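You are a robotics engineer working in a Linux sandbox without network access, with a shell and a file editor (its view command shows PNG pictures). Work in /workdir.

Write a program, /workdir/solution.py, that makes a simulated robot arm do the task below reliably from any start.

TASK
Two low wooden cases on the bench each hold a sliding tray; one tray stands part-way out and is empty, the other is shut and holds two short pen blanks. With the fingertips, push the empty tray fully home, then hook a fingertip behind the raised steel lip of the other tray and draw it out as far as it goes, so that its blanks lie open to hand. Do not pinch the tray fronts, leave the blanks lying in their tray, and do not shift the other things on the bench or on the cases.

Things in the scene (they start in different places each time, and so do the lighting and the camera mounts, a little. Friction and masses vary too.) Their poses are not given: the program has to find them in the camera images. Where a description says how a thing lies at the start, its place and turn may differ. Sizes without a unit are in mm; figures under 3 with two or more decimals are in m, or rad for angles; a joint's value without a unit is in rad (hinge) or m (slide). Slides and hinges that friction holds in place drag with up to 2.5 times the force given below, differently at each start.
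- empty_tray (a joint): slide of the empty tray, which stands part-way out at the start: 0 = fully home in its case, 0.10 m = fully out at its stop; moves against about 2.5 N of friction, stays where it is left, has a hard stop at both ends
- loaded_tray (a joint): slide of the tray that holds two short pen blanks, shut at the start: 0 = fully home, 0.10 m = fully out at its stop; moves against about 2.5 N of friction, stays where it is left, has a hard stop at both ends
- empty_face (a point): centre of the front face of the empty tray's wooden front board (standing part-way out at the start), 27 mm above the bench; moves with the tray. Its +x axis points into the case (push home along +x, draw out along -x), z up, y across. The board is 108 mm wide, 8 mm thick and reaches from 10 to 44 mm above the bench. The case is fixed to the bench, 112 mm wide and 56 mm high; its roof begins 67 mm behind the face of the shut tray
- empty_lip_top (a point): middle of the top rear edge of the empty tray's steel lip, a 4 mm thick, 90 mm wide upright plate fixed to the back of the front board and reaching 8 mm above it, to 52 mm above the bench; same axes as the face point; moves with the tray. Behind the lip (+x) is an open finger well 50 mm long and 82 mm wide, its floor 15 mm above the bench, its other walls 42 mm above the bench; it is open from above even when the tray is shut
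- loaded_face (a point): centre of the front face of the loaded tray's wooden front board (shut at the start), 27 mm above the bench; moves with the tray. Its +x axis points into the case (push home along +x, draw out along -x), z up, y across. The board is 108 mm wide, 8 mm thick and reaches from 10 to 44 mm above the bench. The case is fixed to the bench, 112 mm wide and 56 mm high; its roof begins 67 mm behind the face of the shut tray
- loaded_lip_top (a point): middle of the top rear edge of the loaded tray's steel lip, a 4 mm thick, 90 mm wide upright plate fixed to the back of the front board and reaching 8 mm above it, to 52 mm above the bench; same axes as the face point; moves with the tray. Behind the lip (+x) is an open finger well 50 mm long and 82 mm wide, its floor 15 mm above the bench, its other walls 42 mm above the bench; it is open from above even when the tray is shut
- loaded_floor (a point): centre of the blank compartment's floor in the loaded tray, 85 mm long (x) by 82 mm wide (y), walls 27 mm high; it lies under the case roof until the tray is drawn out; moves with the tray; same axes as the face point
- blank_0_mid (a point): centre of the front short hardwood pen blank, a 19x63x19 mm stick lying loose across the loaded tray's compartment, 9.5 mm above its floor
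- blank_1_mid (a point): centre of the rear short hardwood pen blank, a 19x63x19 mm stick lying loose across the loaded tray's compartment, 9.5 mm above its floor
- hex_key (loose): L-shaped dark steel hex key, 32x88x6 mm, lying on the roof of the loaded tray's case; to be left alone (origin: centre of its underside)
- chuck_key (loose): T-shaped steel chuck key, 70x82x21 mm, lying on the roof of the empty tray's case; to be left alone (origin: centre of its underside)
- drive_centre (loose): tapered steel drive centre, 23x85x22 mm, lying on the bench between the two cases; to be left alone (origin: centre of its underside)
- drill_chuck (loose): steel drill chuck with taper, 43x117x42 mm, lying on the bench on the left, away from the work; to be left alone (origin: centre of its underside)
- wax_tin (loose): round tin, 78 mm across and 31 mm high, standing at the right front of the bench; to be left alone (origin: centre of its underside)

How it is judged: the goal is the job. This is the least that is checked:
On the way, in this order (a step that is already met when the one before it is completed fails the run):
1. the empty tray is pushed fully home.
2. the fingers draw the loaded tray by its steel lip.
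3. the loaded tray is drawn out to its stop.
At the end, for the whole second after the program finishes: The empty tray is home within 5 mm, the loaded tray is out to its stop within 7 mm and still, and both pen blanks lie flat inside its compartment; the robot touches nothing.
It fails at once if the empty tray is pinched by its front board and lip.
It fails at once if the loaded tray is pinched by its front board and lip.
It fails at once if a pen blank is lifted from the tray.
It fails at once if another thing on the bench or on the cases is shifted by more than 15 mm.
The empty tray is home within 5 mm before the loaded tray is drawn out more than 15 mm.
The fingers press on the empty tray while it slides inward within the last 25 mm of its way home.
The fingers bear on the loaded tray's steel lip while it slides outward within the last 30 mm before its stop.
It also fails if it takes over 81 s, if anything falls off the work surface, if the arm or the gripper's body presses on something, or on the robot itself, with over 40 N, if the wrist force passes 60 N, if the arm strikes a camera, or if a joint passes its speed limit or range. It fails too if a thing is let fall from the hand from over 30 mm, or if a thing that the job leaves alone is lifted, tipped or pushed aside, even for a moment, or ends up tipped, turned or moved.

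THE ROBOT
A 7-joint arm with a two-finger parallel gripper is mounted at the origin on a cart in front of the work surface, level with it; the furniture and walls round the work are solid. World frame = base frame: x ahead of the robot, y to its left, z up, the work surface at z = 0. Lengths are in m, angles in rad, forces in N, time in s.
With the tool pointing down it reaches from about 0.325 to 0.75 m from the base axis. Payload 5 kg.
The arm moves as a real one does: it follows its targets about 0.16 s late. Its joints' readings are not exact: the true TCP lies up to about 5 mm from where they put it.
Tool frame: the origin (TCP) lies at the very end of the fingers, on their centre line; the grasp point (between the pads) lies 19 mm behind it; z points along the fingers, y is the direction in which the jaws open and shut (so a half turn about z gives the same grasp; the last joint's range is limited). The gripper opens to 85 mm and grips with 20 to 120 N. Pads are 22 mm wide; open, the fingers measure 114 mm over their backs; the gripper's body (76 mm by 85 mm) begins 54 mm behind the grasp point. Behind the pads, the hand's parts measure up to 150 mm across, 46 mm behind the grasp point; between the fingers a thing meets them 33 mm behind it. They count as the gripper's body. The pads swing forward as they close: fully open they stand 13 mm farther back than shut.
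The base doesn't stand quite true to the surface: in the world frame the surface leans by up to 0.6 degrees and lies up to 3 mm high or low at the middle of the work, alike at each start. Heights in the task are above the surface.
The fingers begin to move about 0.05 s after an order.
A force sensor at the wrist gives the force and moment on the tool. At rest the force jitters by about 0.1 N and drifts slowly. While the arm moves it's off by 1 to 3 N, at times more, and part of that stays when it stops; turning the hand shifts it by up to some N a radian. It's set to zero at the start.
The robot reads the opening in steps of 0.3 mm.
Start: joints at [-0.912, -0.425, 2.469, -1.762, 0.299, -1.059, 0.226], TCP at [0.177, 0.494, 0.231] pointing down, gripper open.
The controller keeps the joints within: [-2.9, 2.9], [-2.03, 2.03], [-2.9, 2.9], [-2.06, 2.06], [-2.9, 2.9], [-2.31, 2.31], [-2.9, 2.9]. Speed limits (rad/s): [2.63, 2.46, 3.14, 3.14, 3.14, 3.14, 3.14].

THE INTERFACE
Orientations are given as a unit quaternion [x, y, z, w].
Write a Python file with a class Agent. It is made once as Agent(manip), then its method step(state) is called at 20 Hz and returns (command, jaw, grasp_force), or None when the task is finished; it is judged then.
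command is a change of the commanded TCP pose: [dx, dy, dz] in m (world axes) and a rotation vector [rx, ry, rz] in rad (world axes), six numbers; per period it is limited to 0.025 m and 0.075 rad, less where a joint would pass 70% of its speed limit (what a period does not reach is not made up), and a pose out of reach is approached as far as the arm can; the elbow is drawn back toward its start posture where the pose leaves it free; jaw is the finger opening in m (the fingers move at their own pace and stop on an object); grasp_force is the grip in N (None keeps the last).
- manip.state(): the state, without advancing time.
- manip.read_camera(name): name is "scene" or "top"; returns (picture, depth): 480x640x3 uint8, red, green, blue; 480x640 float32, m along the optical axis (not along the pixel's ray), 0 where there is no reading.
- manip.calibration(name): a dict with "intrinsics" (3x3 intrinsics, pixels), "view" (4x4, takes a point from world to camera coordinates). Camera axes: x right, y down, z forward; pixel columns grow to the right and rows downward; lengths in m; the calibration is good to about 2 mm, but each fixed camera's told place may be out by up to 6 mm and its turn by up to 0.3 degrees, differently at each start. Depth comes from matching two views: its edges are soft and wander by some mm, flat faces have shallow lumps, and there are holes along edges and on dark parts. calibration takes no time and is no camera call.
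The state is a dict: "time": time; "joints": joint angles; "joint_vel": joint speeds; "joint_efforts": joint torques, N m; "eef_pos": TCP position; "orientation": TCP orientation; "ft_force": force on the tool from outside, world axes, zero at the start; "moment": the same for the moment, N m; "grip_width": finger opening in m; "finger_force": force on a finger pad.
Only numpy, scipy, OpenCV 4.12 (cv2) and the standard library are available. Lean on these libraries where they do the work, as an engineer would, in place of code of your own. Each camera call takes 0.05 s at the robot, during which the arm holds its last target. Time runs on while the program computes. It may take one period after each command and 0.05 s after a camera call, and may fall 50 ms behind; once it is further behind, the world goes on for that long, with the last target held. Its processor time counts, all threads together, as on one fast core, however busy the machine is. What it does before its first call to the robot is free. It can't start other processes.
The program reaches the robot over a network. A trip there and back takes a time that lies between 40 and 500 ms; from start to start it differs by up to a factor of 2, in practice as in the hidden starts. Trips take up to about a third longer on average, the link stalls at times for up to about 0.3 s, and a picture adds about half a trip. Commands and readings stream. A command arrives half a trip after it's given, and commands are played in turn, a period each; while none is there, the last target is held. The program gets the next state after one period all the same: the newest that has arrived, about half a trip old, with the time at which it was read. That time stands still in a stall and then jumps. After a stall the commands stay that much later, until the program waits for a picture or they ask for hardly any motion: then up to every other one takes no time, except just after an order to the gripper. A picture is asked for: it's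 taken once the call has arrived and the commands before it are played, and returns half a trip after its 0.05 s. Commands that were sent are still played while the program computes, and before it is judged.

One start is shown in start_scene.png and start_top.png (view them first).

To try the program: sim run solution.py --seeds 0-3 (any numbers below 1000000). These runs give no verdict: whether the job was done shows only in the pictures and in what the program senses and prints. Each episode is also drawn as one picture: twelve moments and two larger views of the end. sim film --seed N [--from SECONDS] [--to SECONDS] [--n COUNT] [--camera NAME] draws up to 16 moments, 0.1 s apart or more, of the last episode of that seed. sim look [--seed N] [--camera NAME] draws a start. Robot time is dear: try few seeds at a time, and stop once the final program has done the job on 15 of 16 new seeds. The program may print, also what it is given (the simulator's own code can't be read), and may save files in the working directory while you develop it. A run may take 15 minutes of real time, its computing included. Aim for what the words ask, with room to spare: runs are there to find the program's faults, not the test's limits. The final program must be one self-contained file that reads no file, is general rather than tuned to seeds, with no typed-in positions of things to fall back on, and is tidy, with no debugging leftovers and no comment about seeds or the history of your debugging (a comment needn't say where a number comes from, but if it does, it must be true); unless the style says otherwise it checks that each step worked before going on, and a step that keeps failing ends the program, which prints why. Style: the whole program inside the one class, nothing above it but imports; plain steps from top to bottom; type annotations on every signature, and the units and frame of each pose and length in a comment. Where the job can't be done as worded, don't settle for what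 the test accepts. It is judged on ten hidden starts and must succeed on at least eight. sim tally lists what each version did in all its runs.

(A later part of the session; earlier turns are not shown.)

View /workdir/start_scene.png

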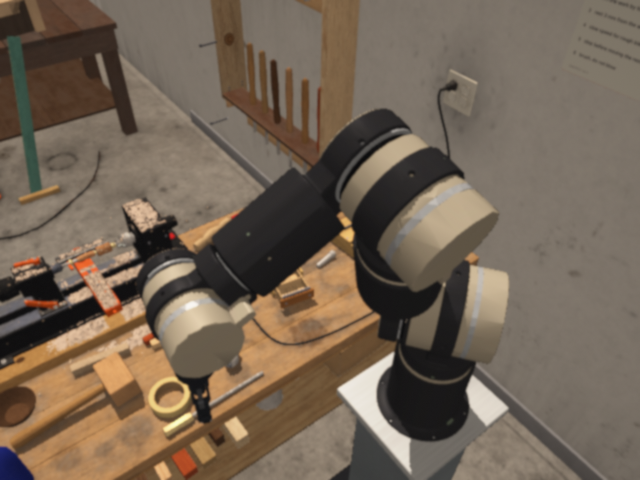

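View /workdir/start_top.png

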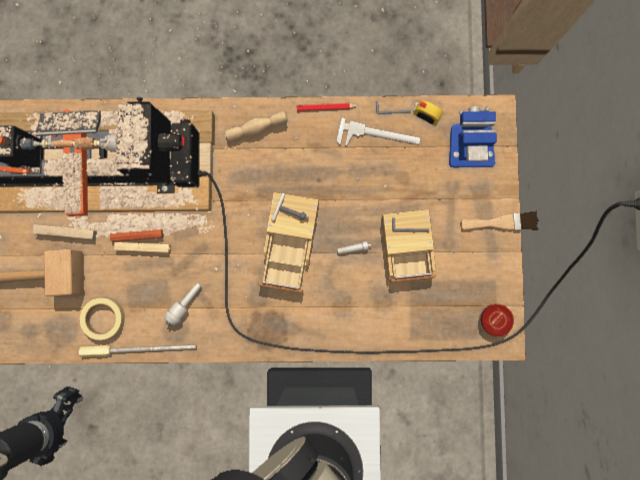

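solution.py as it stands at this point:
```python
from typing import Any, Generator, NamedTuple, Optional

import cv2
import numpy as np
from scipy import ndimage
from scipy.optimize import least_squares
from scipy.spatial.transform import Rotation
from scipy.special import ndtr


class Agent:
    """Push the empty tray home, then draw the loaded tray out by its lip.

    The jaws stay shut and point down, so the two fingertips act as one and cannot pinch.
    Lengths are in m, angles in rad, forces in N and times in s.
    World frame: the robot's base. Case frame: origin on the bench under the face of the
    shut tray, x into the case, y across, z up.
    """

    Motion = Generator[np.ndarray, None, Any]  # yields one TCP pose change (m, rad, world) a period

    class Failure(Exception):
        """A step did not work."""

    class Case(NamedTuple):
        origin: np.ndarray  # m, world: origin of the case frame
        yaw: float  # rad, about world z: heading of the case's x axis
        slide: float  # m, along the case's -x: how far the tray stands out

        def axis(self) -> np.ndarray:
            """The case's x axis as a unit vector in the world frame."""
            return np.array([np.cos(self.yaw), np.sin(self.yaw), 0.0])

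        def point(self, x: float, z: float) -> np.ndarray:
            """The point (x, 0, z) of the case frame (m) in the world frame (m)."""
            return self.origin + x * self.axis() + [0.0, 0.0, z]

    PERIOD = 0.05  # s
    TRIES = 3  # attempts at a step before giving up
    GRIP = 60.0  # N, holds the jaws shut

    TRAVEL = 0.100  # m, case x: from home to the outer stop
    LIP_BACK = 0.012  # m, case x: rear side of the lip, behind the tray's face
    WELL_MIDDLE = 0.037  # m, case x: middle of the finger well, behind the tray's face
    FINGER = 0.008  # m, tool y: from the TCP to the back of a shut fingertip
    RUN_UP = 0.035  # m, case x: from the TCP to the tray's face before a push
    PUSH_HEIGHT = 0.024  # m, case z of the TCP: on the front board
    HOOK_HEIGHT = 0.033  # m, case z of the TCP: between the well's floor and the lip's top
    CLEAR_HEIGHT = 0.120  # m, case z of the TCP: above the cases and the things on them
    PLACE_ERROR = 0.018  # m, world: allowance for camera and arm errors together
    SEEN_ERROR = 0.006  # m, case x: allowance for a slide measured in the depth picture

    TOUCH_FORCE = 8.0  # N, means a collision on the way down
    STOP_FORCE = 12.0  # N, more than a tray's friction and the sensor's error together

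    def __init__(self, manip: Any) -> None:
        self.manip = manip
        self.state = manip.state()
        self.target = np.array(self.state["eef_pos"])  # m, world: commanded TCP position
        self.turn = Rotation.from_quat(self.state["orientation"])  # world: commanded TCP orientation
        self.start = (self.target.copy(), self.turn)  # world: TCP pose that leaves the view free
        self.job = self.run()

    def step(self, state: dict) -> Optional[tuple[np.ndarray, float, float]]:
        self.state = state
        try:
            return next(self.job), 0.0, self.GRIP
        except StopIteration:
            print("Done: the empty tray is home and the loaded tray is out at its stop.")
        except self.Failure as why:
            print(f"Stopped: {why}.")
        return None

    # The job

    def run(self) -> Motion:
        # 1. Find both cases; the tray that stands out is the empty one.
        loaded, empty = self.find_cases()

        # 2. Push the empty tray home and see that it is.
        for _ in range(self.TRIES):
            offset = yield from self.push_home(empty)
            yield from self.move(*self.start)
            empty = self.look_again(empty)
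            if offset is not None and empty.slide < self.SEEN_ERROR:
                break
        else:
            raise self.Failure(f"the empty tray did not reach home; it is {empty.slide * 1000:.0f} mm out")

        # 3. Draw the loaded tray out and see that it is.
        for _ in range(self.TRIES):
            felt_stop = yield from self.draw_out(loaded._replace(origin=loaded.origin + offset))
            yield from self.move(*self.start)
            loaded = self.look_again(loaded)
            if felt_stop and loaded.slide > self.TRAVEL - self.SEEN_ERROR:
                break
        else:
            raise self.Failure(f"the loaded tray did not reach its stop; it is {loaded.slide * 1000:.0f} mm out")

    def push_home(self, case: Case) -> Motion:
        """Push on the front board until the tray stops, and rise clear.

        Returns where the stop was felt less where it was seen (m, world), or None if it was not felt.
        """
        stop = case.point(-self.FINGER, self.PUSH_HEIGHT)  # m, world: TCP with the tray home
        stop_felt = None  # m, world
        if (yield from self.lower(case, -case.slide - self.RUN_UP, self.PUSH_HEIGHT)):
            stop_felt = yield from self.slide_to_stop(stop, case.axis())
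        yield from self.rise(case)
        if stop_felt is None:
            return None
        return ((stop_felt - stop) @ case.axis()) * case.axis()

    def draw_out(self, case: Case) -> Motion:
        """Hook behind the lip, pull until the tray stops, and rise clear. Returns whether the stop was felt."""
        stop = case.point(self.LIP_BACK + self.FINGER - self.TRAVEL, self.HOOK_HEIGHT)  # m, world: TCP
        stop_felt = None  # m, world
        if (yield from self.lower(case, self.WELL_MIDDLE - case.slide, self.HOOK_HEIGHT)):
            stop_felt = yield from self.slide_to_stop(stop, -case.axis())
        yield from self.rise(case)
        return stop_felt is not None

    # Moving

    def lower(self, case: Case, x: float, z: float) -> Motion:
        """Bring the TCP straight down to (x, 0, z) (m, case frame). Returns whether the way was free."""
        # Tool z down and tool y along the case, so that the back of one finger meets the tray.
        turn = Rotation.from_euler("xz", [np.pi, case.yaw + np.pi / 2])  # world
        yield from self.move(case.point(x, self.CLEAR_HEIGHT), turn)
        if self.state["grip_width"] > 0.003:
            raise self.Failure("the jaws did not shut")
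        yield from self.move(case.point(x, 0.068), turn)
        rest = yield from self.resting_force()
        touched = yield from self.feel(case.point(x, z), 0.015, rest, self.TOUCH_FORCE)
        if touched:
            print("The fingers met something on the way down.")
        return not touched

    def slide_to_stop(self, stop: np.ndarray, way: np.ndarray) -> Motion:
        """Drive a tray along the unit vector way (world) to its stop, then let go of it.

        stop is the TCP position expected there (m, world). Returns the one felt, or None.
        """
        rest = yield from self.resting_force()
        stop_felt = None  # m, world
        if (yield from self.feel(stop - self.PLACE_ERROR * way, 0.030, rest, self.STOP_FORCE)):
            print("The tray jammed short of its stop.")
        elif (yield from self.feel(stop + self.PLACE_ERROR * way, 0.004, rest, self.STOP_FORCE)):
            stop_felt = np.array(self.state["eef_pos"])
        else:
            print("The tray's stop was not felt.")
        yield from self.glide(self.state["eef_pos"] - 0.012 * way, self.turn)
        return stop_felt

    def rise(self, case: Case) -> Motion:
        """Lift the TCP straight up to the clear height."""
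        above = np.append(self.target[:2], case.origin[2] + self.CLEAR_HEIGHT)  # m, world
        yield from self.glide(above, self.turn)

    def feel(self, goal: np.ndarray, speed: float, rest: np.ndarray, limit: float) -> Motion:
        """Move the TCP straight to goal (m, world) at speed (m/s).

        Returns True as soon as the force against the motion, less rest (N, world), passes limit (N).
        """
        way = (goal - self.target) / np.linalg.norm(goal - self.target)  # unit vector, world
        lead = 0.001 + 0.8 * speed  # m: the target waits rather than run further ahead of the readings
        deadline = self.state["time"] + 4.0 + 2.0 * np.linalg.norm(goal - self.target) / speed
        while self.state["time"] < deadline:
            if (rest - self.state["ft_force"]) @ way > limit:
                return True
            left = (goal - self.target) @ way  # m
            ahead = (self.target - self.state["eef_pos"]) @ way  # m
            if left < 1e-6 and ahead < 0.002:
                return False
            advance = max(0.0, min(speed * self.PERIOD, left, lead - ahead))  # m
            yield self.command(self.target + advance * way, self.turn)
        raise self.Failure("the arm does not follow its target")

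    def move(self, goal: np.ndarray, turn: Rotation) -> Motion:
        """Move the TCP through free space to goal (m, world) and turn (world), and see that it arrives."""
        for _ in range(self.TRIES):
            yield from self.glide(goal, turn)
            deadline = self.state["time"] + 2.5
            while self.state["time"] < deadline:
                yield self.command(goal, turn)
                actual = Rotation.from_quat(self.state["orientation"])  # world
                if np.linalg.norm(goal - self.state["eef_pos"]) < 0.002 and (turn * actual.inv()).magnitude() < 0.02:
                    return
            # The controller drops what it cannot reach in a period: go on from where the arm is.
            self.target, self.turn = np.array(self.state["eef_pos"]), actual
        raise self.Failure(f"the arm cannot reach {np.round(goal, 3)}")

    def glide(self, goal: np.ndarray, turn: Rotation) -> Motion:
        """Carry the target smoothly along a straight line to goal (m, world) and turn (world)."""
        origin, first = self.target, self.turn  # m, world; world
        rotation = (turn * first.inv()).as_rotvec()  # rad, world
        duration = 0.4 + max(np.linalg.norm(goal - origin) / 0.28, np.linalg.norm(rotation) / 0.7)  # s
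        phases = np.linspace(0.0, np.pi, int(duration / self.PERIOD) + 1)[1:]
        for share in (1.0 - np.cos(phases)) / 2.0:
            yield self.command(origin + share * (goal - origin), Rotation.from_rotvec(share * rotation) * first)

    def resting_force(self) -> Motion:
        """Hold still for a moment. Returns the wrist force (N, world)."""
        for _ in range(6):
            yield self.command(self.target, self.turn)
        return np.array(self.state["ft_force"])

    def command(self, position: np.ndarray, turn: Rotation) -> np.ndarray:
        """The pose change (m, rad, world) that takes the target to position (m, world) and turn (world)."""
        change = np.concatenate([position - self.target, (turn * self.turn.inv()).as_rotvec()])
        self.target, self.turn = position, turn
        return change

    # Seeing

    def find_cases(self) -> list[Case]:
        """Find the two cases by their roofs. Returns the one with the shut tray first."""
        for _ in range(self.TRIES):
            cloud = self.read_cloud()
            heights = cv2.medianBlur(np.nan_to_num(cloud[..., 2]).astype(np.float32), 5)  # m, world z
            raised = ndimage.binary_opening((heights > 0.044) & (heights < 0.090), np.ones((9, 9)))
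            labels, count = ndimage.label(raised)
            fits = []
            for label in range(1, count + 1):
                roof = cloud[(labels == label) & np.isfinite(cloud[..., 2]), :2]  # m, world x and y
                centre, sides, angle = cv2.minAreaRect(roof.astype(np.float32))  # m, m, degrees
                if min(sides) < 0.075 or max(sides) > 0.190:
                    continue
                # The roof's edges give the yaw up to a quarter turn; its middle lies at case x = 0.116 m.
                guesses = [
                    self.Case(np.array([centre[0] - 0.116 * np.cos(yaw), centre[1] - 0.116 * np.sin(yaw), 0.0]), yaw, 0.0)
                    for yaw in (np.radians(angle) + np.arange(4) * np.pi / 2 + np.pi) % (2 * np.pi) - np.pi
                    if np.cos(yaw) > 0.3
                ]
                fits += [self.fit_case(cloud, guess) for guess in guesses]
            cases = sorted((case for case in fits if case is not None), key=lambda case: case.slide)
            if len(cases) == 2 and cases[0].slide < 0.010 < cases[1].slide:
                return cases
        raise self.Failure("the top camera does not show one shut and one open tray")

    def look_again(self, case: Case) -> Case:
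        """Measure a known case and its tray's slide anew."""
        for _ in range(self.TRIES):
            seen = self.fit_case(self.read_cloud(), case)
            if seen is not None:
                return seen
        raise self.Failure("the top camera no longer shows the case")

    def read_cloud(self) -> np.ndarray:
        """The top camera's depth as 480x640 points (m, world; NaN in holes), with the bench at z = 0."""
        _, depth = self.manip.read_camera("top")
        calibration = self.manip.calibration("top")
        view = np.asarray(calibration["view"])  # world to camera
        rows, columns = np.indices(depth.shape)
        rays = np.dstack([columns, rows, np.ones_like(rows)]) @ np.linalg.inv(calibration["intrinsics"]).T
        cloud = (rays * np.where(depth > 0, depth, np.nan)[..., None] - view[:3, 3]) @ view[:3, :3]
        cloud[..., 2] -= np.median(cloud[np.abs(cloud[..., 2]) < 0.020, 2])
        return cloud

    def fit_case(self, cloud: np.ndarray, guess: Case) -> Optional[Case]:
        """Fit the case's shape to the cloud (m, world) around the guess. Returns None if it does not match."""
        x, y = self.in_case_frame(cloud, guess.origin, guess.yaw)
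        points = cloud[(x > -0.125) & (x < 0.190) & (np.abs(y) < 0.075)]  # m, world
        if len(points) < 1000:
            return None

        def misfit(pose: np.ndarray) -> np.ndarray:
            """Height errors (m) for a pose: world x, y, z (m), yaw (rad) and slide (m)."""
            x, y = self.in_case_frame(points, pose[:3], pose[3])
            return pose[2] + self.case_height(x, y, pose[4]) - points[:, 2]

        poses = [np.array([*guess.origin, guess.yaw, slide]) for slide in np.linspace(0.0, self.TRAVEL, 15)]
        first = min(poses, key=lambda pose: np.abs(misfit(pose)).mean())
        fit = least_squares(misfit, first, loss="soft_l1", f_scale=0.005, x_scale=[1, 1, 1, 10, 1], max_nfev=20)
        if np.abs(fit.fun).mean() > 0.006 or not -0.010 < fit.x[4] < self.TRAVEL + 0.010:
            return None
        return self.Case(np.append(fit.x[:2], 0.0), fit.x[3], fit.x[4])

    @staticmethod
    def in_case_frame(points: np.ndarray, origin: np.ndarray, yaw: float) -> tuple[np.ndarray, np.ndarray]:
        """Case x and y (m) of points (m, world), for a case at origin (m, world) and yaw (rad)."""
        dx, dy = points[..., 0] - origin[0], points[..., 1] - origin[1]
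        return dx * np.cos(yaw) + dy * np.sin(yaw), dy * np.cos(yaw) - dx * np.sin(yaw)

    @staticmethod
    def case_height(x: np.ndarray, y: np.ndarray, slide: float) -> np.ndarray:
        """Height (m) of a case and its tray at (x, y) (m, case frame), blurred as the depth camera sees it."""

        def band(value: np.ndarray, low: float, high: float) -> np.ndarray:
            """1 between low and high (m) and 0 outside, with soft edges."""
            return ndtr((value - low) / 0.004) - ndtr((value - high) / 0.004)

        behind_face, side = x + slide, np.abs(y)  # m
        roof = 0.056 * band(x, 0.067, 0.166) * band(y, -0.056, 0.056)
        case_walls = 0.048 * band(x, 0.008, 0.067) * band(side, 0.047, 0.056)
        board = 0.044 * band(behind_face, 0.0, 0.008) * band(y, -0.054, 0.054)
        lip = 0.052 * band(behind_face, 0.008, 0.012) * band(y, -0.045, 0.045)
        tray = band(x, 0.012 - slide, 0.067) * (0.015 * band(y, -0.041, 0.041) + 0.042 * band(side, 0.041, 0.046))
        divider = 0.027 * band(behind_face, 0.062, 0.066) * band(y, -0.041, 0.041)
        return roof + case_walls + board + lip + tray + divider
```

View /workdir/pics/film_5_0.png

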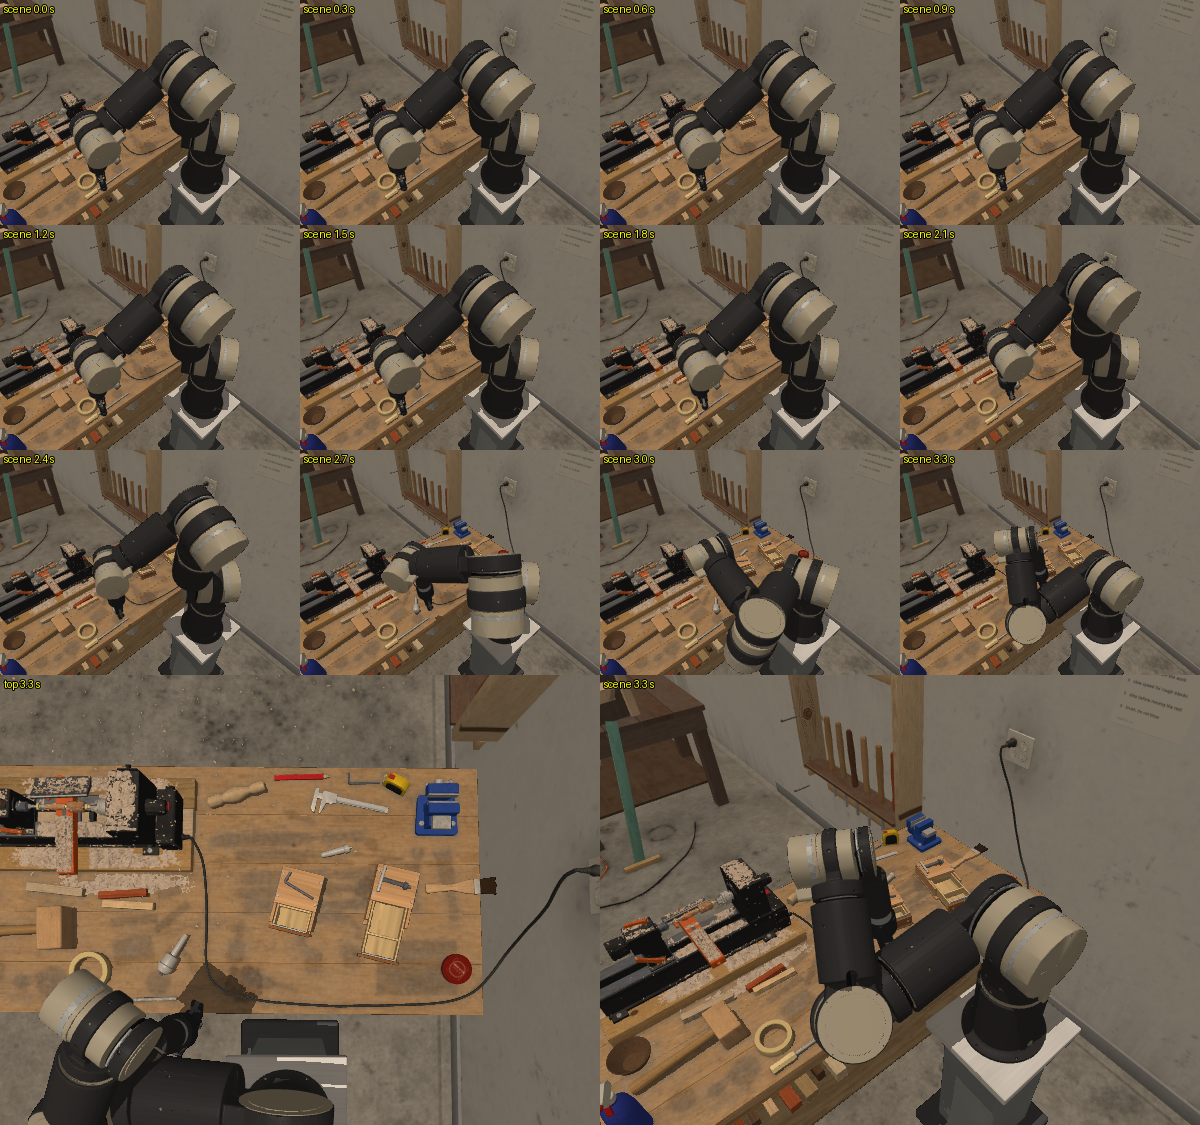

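```bash
cd /workdir; cat > arc.py <<'E'
import numpy as np
from scipy.spatial.transform import Rotation as R
class Agent:
    def __init__(s,m):
        st=m.state(); s.p=np.array(st["eef_pos"]); s.log=[]; s.g=s.run()
    def run(s):
        r0=np.hypot(*s.p[:2]); a0=np.arctan2(s.p[1],s.p[0]); z0=s.p[2]
        way=[(r0,a0,z0,0),(r0,-.5,.15,-.3),(.44,-.5,.1,-.3),(.44,0,.1,0),(.37,0,.1,0)]
        yaw=0
        for A,B,n in zip(way,way[1:],(140,40,50,50)):
            for u in np.linspace(0,1,n)[1:]:
                r,a,z,y=np.array(A)+(np.array(B)-A)*(1-np.cos(np.pi*u))/2
                p=np.array([r*np.cos(a),r*np.sin(a),z]); d=np.r_[p-s.p,0,0,y-yaw]; s.p=p; yaw=y
                yield d
            for _ in range(20): yield np.zeros(6)
    def step(s,st):
        s.log.append([st["time"],*st["eef_pos"],*s.p,*st["orientation"],*st["joints"],*st["ft_force"]])
        if len(s.log)%10==0:
            np.save("data/arc.npy",s.log); print(round(st["time"],2),np.round(st["eef_pos"],3),np.round(s.p,3),np.round(st["joints"],2))
        d=next(s.g,None)
        if d is None or np.abs(st["joint_vel"]).max()>1.6: np.save("data/arc.npy",s.log); return None
        return d,0.,60.
E
sim run arc.py --seeds 0
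```

```text
seed 0: ran (19.28 s)
  peaks (forces smoothed over 0.04 s; joint_speed as a share of its limit): {'wrist_N': 3.09, 'joint_speed': 0.48}
  printed:
    0.27 [0.177 0.494 0.231] [0.186 0.491 0.23 ] [-0.91 -0.43  2.47 -1.76  0.3  -1.06  0.23]
    0.77 [0.186 0.492 0.231] [0.216 0.479 0.227] [-0.93 -0.43  2.47 -1.76  0.3  -1.06  0.21]
    1.3 [0.217 0.478 0.227] [0.262 0.455 0.223] [-1.   -0.43  2.48 -1.77  0.3  -1.05  0.16]
    1.8 [0.264 0.454 0.223] [0.321 0.415 0.216] [-1.1  -0.44  2.48 -1.77  0.3  -1.04  0.07]
    2.29 [0.321 0.416 0.217] [0.385 0.357 0.209] [-1.24 -0.44  2.5  -1.78  0.31 -1.02 -0.04]
    2.77 [0.381 0.361 0.209] [0.443 0.281 0.2  ] [-1.41 -0.45  2.51 -1.79  0.31 -1.   -0.17]
    3.29 [0.442 0.283 0.2  ] [0.489 0.191 0.191] [-1.61 -0.47  2.52 -1.8   0.32 -0.98 -0.33]
    3.8 [0.489 0.191 0.191] [0.516 0.094 0.182] [-1.82 -0.48  2.54 -1.81  0.33 -0.95 -0.49]
    4.3 [0.517 0.094 0.182] [ 0.525 -0.003  0.173] [-2.02 -0.49  2.56 -1.82  0.33 -0.93 -0.66]
    4.78 [0.525 0.001 0.174] [ 0.517 -0.089  0.165] [-2.21 -0.51  2.57 -1.83  0.34 -0.91 -0.81]
    5.3 [ 0.517 -0.089  0.166] [ 0.5   -0.16   0.159] [-2.39 -0.52  2.59 -1.83  0.34 -0.89 -0.95]
    5.79 [ 0.5   -0.158  0.159] [ 0.481 -0.211  0.154] [-2.54 -0.53  2.6  -1.84  0.35 -0.87 -1.07]
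    6.31 [ 0.481 -0.211  0.154] [ 0.466 -0.241  0.151] [-2.65 -0.54  2.6  -1.84  0.36 -0.86 -1.16]
    6.8 [ 0.466 -0.241  0.151] [ 0.461 -0.252  0.15 ] [-2.71 -0.54  2.6  -1.84  0.36 -0.85 -1.22]
    7.29 [ 0.461 -0.251  0.15 ] [ 0.461 -0.252  0.15 ] [-2.73 -0.55  2.6  -1.84  0.36 -0.85 -1.24]
    7.81 [ 0.461 -0.252  0.15 ] [ 0.461 -0.252  0.15 ] [-2.73 -0.55  2.6  -1.84  0.37 -0.85 -1.24]
    8.3 [ 0.461 -0.252  0.15 ] [ 0.449 -0.245  0.142] [-2.73 -0.55  2.59 -1.84  0.37 -0.85 -1.25]
    8.8 [ 0.449 -0.245  0.142] [ 0.422 -0.23   0.124] [-2.71 -0.54  2.59 -1.9   0.38 -0.81 -1.25]
    9.29 [ 0.423 -0.23   0.125] [ 0.396 -0.216  0.106] [-2.66 -0.51  2.58 -2.02  0.41 -0.72 -1.26]
    9.8 [ 0.394 -0.215  0.106] [ 0.386 -0.211  0.1  ] [-2.48 -0.8   2.17 -2.06  0.94 -0.82 -1.82]
    10.29 [ 0.385 -0.213  0.099] [ 0.386 -0.211  0.1  ] [-2.47 -1.03  1.97 -2.06  1.2  -1.   -2.09]
    10.8 [ 0.386 -0.211  0.1  ] [ 0.386 -0.211  0.1  ] [-2.47 -1.03  1.97 -2.06  1.21 -1.   -2.1 ]
    11.3 [ 0.386 -0.211  0.1  ] [ 0.398 -0.188  0.1  ] [-2.47 -1.03  1.97 -2.06  1.21 -1.   -2.1 ]
    11.78 [ 0.397 -0.188  0.1  ] [ 0.42  -0.132  0.1  ] [-2.41 -1.03  1.96 -2.06  1.21 -1.01 -2.08]
    12.3 [ 0.42  -0.132  0.1  ] [ 0.435 -0.065  0.1  ] [-2.28 -1.05  1.95 -2.06  1.22 -1.02 -2.04]
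    12.81 [ 0.435 -0.064  0.1  ] [ 0.44  -0.014  0.1  ] [-2.12 -1.06  1.94 -2.06  1.24 -1.04 -1.99]
    13.3 [ 0.44  -0.015  0.1  ] [0.44 0.   0.1 ] [-2.01 -1.07  1.93 -2.06  1.25 -1.05 -1.95]
    13.8 [ 0.44 -0.    0.1 ] [0.44 0.   0.1 ] [-1.97 -1.08  1.93 -2.06  1.25 -1.05 -1.94]
    14.29 [0.44 0.   0.1 ] [0.44 0.   0.1 ] [-1.97 -1.08  1.93 -2.06  1.25 -1.05 -1.94]
    14.79 [0.44  0.001 0.101] [0.43 0.   0.1 ] [-1.97 -1.08  1.92 -2.06  1.26 -1.06 -1.95]
    15.28 [0.43  0.004 0.102] [0.411 0.    0.1  ] [-2.   -1.33  1.71 -2.06  1.43 -1.34 -2.11]
    15.79 [ 0.41  -0.002  0.099] [0.389 0.    0.1  ] [-2.2  -1.86  1.22 -2.06  1.67 -2.   -2.27]
    16.27 [ 0.395 -0.001  0.103] [0.373 0.    0.1  ] [-2.35 -2.02  0.95 -2.06  1.76 -2.3  -2.28]
    16.8 [0.389 0.001 0.103] [0.37 0.   0.1 ] [-2.35 -2.03  0.95 -2.06  1.74 -2.31 -2.29]
    17.29 [0.388 0.    0.103] [0.37 0.   0.1 ] [-2.35 -2.03  0.95 -2.06  1.74 -2.31 -2.29]
seed 0 drawn, picture: /workdir/pics/film_6_0.png
1 run
```

```bash
cd /workdir; cat > kin.py <<'E'
import numpy as np, itertools
from scipy.spatial.transform import Rotation as R
from scipy.optimize import least_squares
L=np.load("data/arc.npy");P=L[:,1:4];Q=R.from_quat(L[:,7:11]);q=L[:,11:18]
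best=[]
for sg in itertools.product([1,-1],repeat=6):
    sg=(1,)+sg
    r=R.identity(len(q));Rs=[r]
    for i,ax in enumerate("zyzyzyz"):
        r=r*R.from_euler(ax,sg[i]*q[:,i:i+1]);Rs.append(r)
    E=r.inv()*Q; m=E.mean(); best.append(((E*m.inv()).magnitude().max(),sg,m.as_rotvec(),Rs))
best.sort(key=lambda b:b[0])
for b in best[:4]:
    print(b[:3])
    Rs=b[3]
    cols=[(0,2),(1,0),(1,1),(2,0),(2,2),(3,0),(3,1),(4,0),(4,2),(5,0),(5,1),(6,0),(6,2)]
    A=np.stack([Rs[i].as_matrix()[:,:,k].ravel() for i,k in cols],1)
    x,res,rk,sv=np.linalg.lstsq(A,P.ravel(),rcond=None)
    print(dict(zip(cols,x.round(4).tolist())),np.abs(A@x-P.ravel()).max(),sv.min())
E
python3 kin.py
```

View /workdir/pics/film_6_0.png

```text
(np.float64(1.40148292055595e-15), (1, 1, 1, -1, 1, -1, 1), array([ 1.26192230e-17, -1.39505052e-15, -3.14137448e+00]))
{(0, 2): 0.3627, (1, 0): -0.0, (1, 1): 0.1105, (2, 0): -0.0, (2, 2): 0.4212, (3, 0): -0.0, (3, 1): -0.0957, (4, 0): 0.0, (4, 2): 0.3402, (5, 0): 0.0, (5, 1): -0.0692, (6, 0): 0.0, (6, 2): 0.3729} 9.298117831235686e-16 0.0537852993129904
(np.float64(0.04390443920795459), (1, -1, 1, 1, 1, 1, 1), array([-2.58359253e-03, -3.30306903e-03, -3.14137168e+00]))
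{(0, 2): -0.3308, (1, 0): -0.2224, (1, 1): 0.2724, (2, 0): 0.1377, (2, 2): -0.3221, (3, 0): 0.5121, (3, 1): 0.1095, (4, 0): 0.4182, (4, 2): 0.2691, (5, 0): -0.1779, (5, 1): -0.0848, (6, 0): -0.0365, (6, 2): -0.6231} 0.04804732466462214 0.053785299312990316
(np.float64(1.0521707028351381), (1, 1, 1, 1, -1, -1, -1), array([-2.81411664,  0.61699514,  0.38870507]))
{(0, 2): 0.0386, (1, 0): 0.0087, (1, 1): 0.0323, (2, 0): -0.0621, (2, 2): 0.1627, (3, 0): 0.6341, (3, 1): -0.1821, (4, 0): 0.2553, (4, 2): 0.2823, (5, 0): -0.0975, (5, 1): -0.0817, (6, 0): 0.0509, (6, 2): 0.0242} 0.00603994595074871 0.23737197121239575
(np.float64(1.0821363329037046), (1, -1, 1, -1, -1, 1, -1), array([ 2.8159928 , -0.61681263,  0.38872894]))
{(0, 2): 0.2736, (1, 0): -0.3943, (1, 1): 0.0257, (2, 0): 0.229, (2, 2): 0.2075, (3, 0): 0.2299, (3, 1): -0.0554, (4, 0): 0.2019, (4, 2): -0.1896, (5, 0): 0.0336, (5, 1): -0.1965, (6, 0): 0.2967, (6, 2): 0.1564} 0.046698791853424855 0.23737197121239578
```

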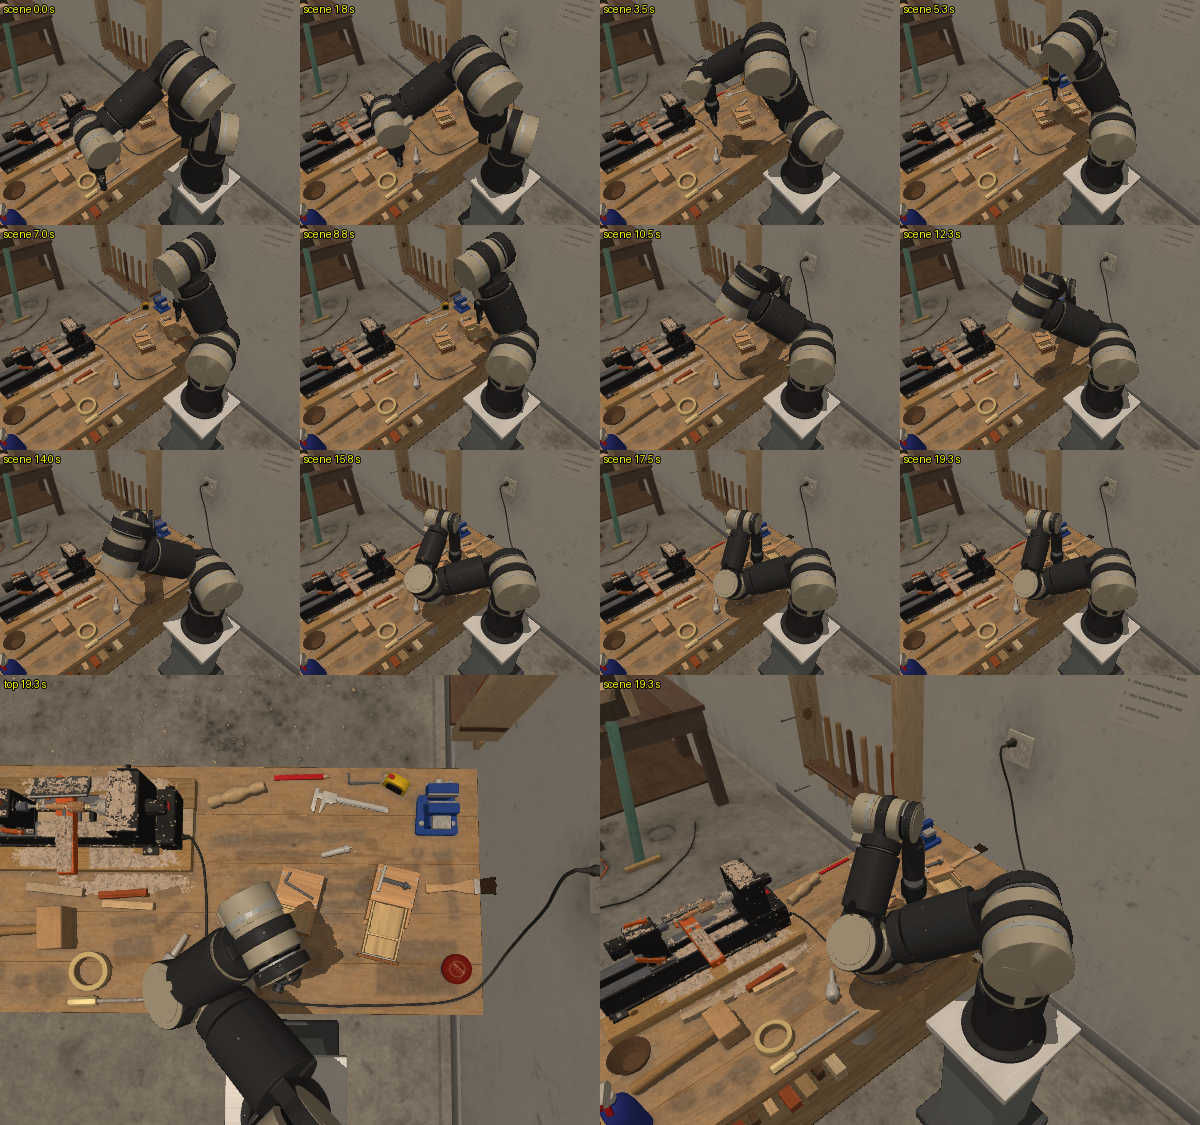

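```bash
cd /workdir; cat > arm.py <<'E'
import numpy as np
from scipy.spatial.transform import Rotation as R
SG=[1,1,1,-1,1,-1,1];AX=[2,1,2,1,2,1,2]
OFF=np.array([[0,0,.3627],[0,.1105,0],[0,0,.4212],[0,-.0957,0],[0,0,.3402],[0,-.0692,0],[0,0,.3729]])
Q0=np.array([-0.9124,-0.4253,2.4696,-1.7623,0.2989,-1.0587,0.2258]);LIM=np.array([2.9,2.03,2.9,2.06,2.9,2.31,2.9])
def fk(q):
    M=np.eye(3);p=np.zeros(3);ps=[];zs=[]
    for i in range(7):
        p=p+M@OFF[i] if i<6 else p
        a=np.eye(3)[AX[i]]*SG[i]; ps.append(p);zs.append(M@a);M=M@R.from_rotvec(a*q[i]).as_matrix()
    p=p+M@OFF[6]
    J=np.array([np.r_[np.cross(z,p-o),z] for z,o in zip(zs,ps)]).T
    return p,R.from_matrix(M)*R.from_rotvec([0,0,-3.14137]),J
def ik(q,p,r,k=0.0,it=3):
    for i in range(it):
        a,b,J=fk(q);e=np.r_[p-a,(r*b.inv()).as_rotvec()];Ji=J.T@np.linalg.inv(J@J.T+1e-5*np.eye(6))
        q=np.clip(q+Ji@e+(k*(np.eye(7)-Ji@J)@(Q0-q) if i==0 else 0),-LIM,LIM)
    return q
if __name__=="__main__":
    L=np.load("data/arc.npy")
    print(fk(Q0)[0])
    for k in (0,.001,.003,.01,.05):
        q=Q0.copy()
        for l in L[:180]: q=ik(q,l[1:4],R.from_quat(l[7:11]),k)
        print(k,q.round(2),L[179,11:18].round(2))
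    for a in (.3,0,-.5):
      q=Q0.copy();r0=fk(Q0)[1]
      for u in np.linspace(0,1,60): b=1.226+(a-1.226)*u; q=ik(q,np.array([.525*np.cos(b),.525*np.sin(b),.23-.215*u]),r0)
      for r in (.52,.51,.50,.49,.48,.47,.46):
        q=ik(q,np.array([r*np.cos(a),r*np.sin(a),.015]),r0,it=6);print(a,r,q.round(2))
E
python3 arm.py
```

```text
[0.17743204 0.49401234 0.23125272]
0 [-2.74 -0.52  2.64 -1.9   0.34 -0.8  -1.2 ] [-2.71 -0.54  2.59 -1.9   0.38 -0.81 -1.25]
0.001 [-2.74 -0.52  2.64 -1.9   0.33 -0.8  -1.2 ] [-2.71 -0.54  2.59 -1.9   0.38 -0.81 -1.25]
0.003 [-2.74 -0.52  2.65 -1.9   0.33 -0.8  -1.2 ] [-2.71 -0.54  2.59 -1.9   0.38 -0.81 -1.25]
0.01 [-2.74 -0.51  2.65 -1.9   0.33 -0.8  -1.19] [-2.71 -0.54  2.59 -1.9   0.38 -0.81 -1.25]
0.05 [-2.74 -0.51  2.66 -1.9   0.32 -0.8  -1.19] [-2.71 -0.54  2.59 -1.9   0.38 -0.81 -1.25]
0.3 0.52 [-2.11 -0.77  2.87 -1.9   0.38 -0.52 -0.73]
0.3 0.51 [-2.09 -0.76  2.87 -1.94  0.39 -0.5  -0.73]
0.3 0.5 [-2.08 -0.74  2.87 -1.97  0.4  -0.48 -0.72]
0.3 0.49 [-2.07 -0.73  2.88 -2.01  0.41 -0.46 -0.72]
0.3 0.48 [-2.06 -0.72  2.88 -2.04  0.42 -0.43 -0.72]
0.3 0.47 [-2.04 -0.7   2.88 -2.06  0.43 -0.41 -0.72]
0.3 0.46 [-2.02 -0.69  2.88 -2.06  0.45 -0.39 -0.73]
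0 0.52 [-2.42 -0.76  2.89 -1.9   0.35 -0.52 -0.99]
0 0.51 [-2.41 -0.75  2.9  -1.94  0.35 -0.5  -0.99]
0 0.5 [-2.4  -0.73  2.9  -1.98  0.36 -0.47 -0.99]
0 0.49 [-2.38 -0.72  2.9  -2.01  0.37 -0.45 -0.99]
0 0.48 [-2.37 -0.71  2.9  -2.05  0.38 -0.43 -0.99]
0 0.47 [-2.35 -0.7   2.9  -2.06  0.4  -0.41 -0.99]
0 0.46 [-2.33 -0.69  2.89 -2.06  0.42 -0.39 -1.  ]
-0.5 0.52 [-2.9  -0.76  2.89 -1.9   0.36 -0.52 -1.5 ]
-0.5 0.51 [-2.9  -0.75  2.89 -1.94  0.37 -0.5  -1.5 ]
-0.5 0.5 [-2.89 -0.74  2.89 -1.97  0.38 -0.47 -1.5 ]
-0.5 0.49 [-2.88 -0.72  2.89 -2.01  0.38 -0.45 -1.5 ]
-0.5 0.48 [-2.86 -0.71  2.89 -2.04  0.39 -0.43 -1.5 ]
-0.5 0.47 [-2.85 -0.7   2.9  -2.06  0.4  -0.41 -1.5 ]
-0.5 0.46 [-2.83 -0.69  2.89 -2.06  0.43 -0.39 -1.51]
```

```bash
cd /workdir; python3 - <<'E'
s=open("solution.py").read()
a=s.index("    def push_home"); b=s.index("    def move(")
s=s[:a]+'''    def push_home(self, case: Case) -> Motion:
        """Push on the front board until the tray stops, and rise clear.

        Returns where the stop was felt less where it was seen (m, world), or None if it was not felt.
        """
        stop = case.point(-self.FINGER, self.PUSH_HEIGHT)  # m, world: TCP with the tray home
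        stop_felt = None  # m, world
        if (yield from self.lower(case, -case.slide - self.RUN_UP, self.PUSH_HEIGHT)):
            stop_felt = yield from self.slide_to_stop(case, stop, case.axis())
        yield from self.rise(case)
        if stop_felt is None:
            return None
        return ((stop_felt - stop) @ case.axis()) * case.axis()

    def draw_out(self, case: Case) -> Motion:
        """Hook behind the lip, pull until the tray stops, and rise clear. Returns whether the stop was felt."""
        stop = case.point(self.LIP_BACK + self.FINGER - self.TRAVEL, self.HOOK_HEIGHT)  # m, world: TCP
        stop_felt = None  # m, world
        if (yield from self.lower(case, self.WELL_MIDDLE - case.slide, self.HOOK_HEIGHT)):
            stop_felt = yield from self.slide_to_stop(case, stop, -case.axis())
        yield from self.rise(case)
        return stop_felt is not None

    # Moving

    def lower(self, case: Case, x: float, z: float) -> Motion:
        """Bring the TCP straight down to (x, 0, z) (m, case frame). Returns whether the way was free."""
        above = case.point(x, self.CLEAR_HEIGHT)  # m, world
        turn = self.hand_turn(case, above)  # world
        yield from self.move(above, turn)
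        if self.state["grip_width"] > 0.003:
            raise self.Failure("the jaws did not shut")
        yield from self.move(case.point(x, self.HOVER_HEIGHT), turn)
        rest = yield from self.resting_force()
        touched = yield from self.feel(case, case.point(x, z), 0.015, rest, self.TOUCH_FORCE)
        if touched:
            print("The fingers met something on the way down.")
        return not touched

    def slide_to_stop(self, case: Case, stop: np.ndarray, way: np.ndarray) -> Motion:
        """Drive the case's tray along the unit vector way (world) to its stop, then let go of it.

        stop is the TCP position expected there (m, world). Returns the one felt, or None.
        """
        rest = yield from self.resting_force()
        stop_felt = None  # m, world
        if (yield from self.feel(case, stop - self.PLACE_ERROR * way, 0.030, rest, self.STOP_FORCE)):
            print("The tray jammed short of its stop.")
        elif (yield from self.feel(case, stop + self.PLACE_ERROR * way, 0.004, rest, self.STOP_FORCE)):
            stop_felt = np.array(self.state["eef_pos"])
        else:
            print("The tray's stop was not felt.")
        free = self.state["eef_pos"] - 0.012 * way  # m, world
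        yield from self.glide(free, self.hand_turn(case, free))
        return stop_felt

    def rise(self, case: Case) -> Motion:
        """Lift the TCP straight up to the clear height."""
        above = np.append(self.target[:2], case.origin[2] + self.CLEAR_HEIGHT)  # m, world
        yield from self.glide(above, self.turn)

    def hand_turn(self, case: Case, position: np.ndarray) -> Rotation:
        """The TCP orientation (world) for working on a case with the TCP at position (m, world).

        Tool y runs along the case, so that the back of one finger meets the tray. The fingers point
        down; near the base the hand leans toward the case just enough to keep the wrist far enough out.
        """
        along = position @ case.axis()  # m
        across_squared = position[:2] @ position[:2] - along**2  # m^2
        shift = np.sqrt(max(self.WRIST_RADIUS**2 - across_squared, 0.0)) - along  # m, case x: TCP to wrist
        lean = np.arcsin(np.clip(shift / self.HAND_LENGTH, 0.0, 0.6))  # rad
        return Rotation.from_euler("xz", [np.pi + lean, case.yaw + np.pi / 2])

    def feel(self, case: Case, goal: np.ndarray, speed: float, rest: np.ndarray, limit: float) -> Motion:
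        """Move the TCP straight to goal (m, world) at speed (m/s), with the hand turned for the case.

        Returns True as soon as the force against the motion, less rest (N, world), passes limit (N).
        """
        way = (goal - self.target) / np.linalg.norm(goal - self.target)  # unit vector, world
        lead = 0.001 + 0.8 * speed  # m: the target waits rather than run further ahead of the readings
        deadline = self.state["time"] + 4.0 + 2.0 * np.linalg.norm(goal - self.target) / speed
        while self.state["time"] < deadline:
            if (rest - self.state["ft_force"]) @ way > limit:
                return True
            left = (goal - self.target) @ way  # m
            ahead = (self.target - self.state["eef_pos"]) @ way  # m
            if left < 1e-6 and ahead < 0.002:
                return False
            position = self.target + max(0.0, min(speed * self.PERIOD, left, lead - ahead)) * way  # m, world
            yield self.command(position, self.hand_turn(case, position))
        raise self.Failure("the arm does not follow its target")

'''+s[b:]
a=s.index("    def glide"); b=s.index("    def resting_force")
s=s[:a]+'''    def glide(self, goal: np.ndarray, turn: Rotation) -> Motion:
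        """Carry the target smoothly to goal (m, world) and turn (world), the wrist arcing round the base."""
        hand = np.array([0.0, 0.0, self.HAND_LENGTH])  # m, tool frame: from the wrist to the TCP
        wrists = np.array([self.target - self.turn.apply(hand), goal - turn.apply(hand)])  # m, world
        x, y, z = wrists.T
        begin, end = np.column_stack([np.hypot(x, y), np.arctan2(y, x), z])  # world: radius m, bearing rad, height m
        turns = Slerp([0.0, 1.0], Rotation.concatenate([self.turn, turn]))  # world
        angle = (turn * self.turn.inv()).magnitude()  # rad
        duration = 0.4 + max(np.linalg.norm(wrists[1] - wrists[0]) / 0.25, angle / 0.6)  # s
        phases = np.linspace(0.0, np.pi, int(duration / self.PERIOD) + 1)[1:]
        for share in (1.0 - np.cos(phases)) / 2.0:
            radius, bearing, height = begin + share * (end - begin)
            wrist = np.array([radius * np.cos(bearing), radius * np.sin(bearing), height])  # m, world
            yield self.command(wrist + turns(share).apply(hand), turns(share))

'''+s[b:]
s=s.replace("import Rotation","import Rotation, Slerp")
s=s.replace("PUSH_HEIGHT = 0.024","PUSH_HEIGHT = 0.029").replace("HOOK_HEIGHT = 0.033","HOOK_HEIGHT = 0.035").replace("RUN_UP = 0.035","RUN_UP = 0.038")
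s=s.replace("    CLEAR_HEIGHT =","    HOVER_HEIGHT = 0.068  # m, case z of the TCP: just above the lip\n    CLEAR_HEIGHT =")
s=s.replace("    TRAVEL = 0.100","""    HAND_LENGTH = 0.373  # m, tool z: from the wrist's centre to the TCP
    WRIST_RADIUS = 0.495  # m, world, from the base axis: much nearer, joint 4 meets its limit and the elbow drops

    TRAVEL = 0.100""")
s=s.replace("The jaws stay shut and point down, so","The jaws stay shut, so")
open("solution.py","w").write(s)
w=open("wrap.txt").read().replace("s,stop,way)","s,c,stop,way)").replace("slide_to_stop(stop","slide_to_stop(c,stop").replace("if r is None:\n            np.save(f\"data/log_{s.tag}.npy\",np.array(s.log)); print(\"log\",s.tag)","if r is None or len(s.log)%40==0: np.save(f\"data/log_{s.tag}.npy\",np.array(s.log))").replace("s.nc=0","s.nc=0; print('log',s.tag)").replace("round(np.degrees(r.yaw),1),round(r.slide*1000,1)","round(float(np.degrees(r.yaw)),1),round(float(r.slide*1000),1)")
open("wrap.txt","w").write(w)
E
cat > dry.py <<'E'
import numpy as np
from arm import *
from solution import Agent
class M:
    def state(s): p,r,_=fk(Q0); return dict(eef_pos=p,orientation=r.as_quat())
for o,yaw,sl in [((.49,-.255),-.22,.084),((.48,0),-.24,.1),((.45,0),0,.09),((.47,-.3),.4,.09),((.47,-.3),-.5,.09),((.56,.12),-.55,.05),((.47,.12),.5,.09)]:
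    a=Agent(M());c=a.Case(np.array([*o,0]),yaw,sl);q=Q0.copy();Qs=[]
    p=c.point(-sl-a.RUN_UP,.12);t=a.hand_turn(c,p)
    def go(g):
        global q
        for d in g: q=ik(q,a.target,a.turn,.003,4);Qs.append(q);assert np.abs(d[:3]).max()<.025
    go(a.glide(p,t));go(a.glide(c.point(-sl-a.RUN_UP,.029),t))
    for x in np.linspace(-sl-a.RUN_UP,0,80): p=c.point(x,.029);go([a.command(p,a.hand_turn(c,p))])
    Qs=np.array(Qs);print("lean",np.degrees(np.arccos(-t.as_matrix()[2,2])).round(),t.as_matrix()[:,2].round(2),Qs.min(0).round(2),Qs.max(0).round(2),(np.abs(np.diff(Qs,axis=0)).max()*20).round(2))
E
python3 dry.py
```

```text
lean 10.0 [-0.16  0.04 -0.99] [-2.9  -0.8   2.47 -2.    0.3  -1.06 -1.65] [-0.91 -0.42  2.89 -1.76  0.38 -0.49  0.22] 0.83
lean 24.0 [-0.4   0.1  -0.91] [-2.42 -0.78  2.47 -1.98  0.3  -1.06 -1.31] [-0.91 -0.43  2.9  -1.76  0.61 -0.55  0.22] 0.83
lean 28.0 [-0.46  0.   -0.89] [-2.4  -0.8   2.47 -1.98  0.3  -1.11 -1.48] [-0.91 -0.42  2.9  -1.76  0.53 -0.62  0.22] 0.93
lean 0.0 [ 0.  0. -1.] [-2.9  -0.93  2.47 -1.97  0.2  -1.06 -2.9 ] [-0.91 -0.42  2.83 -1.73  0.85 -0.59  0.22] 1.08
lean 10.0 [-0.15  0.08 -0.98] [-2.9  -0.88  2.47 -1.99  0.3  -1.06 -1.67] [-0.91 -0.43  2.81 -1.74  0.61 -0.51  0.23] 0.84
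lean 0.0 [ 0. -0. -1.] [-2.23 -0.83  2.47 -1.92  0.3  -1.06 -0.64] [-0.91 -0.43  2.82 -1.7   0.46 -0.55  0.22] 0.7
lean 22.0 [-0.33 -0.18 -0.93] [-2.14 -0.76  2.47 -2.    0.28 -1.06 -1.59] [-0.91 -0.42  2.9  -1.76  0.38 -0.52  0.22] 1.18
```

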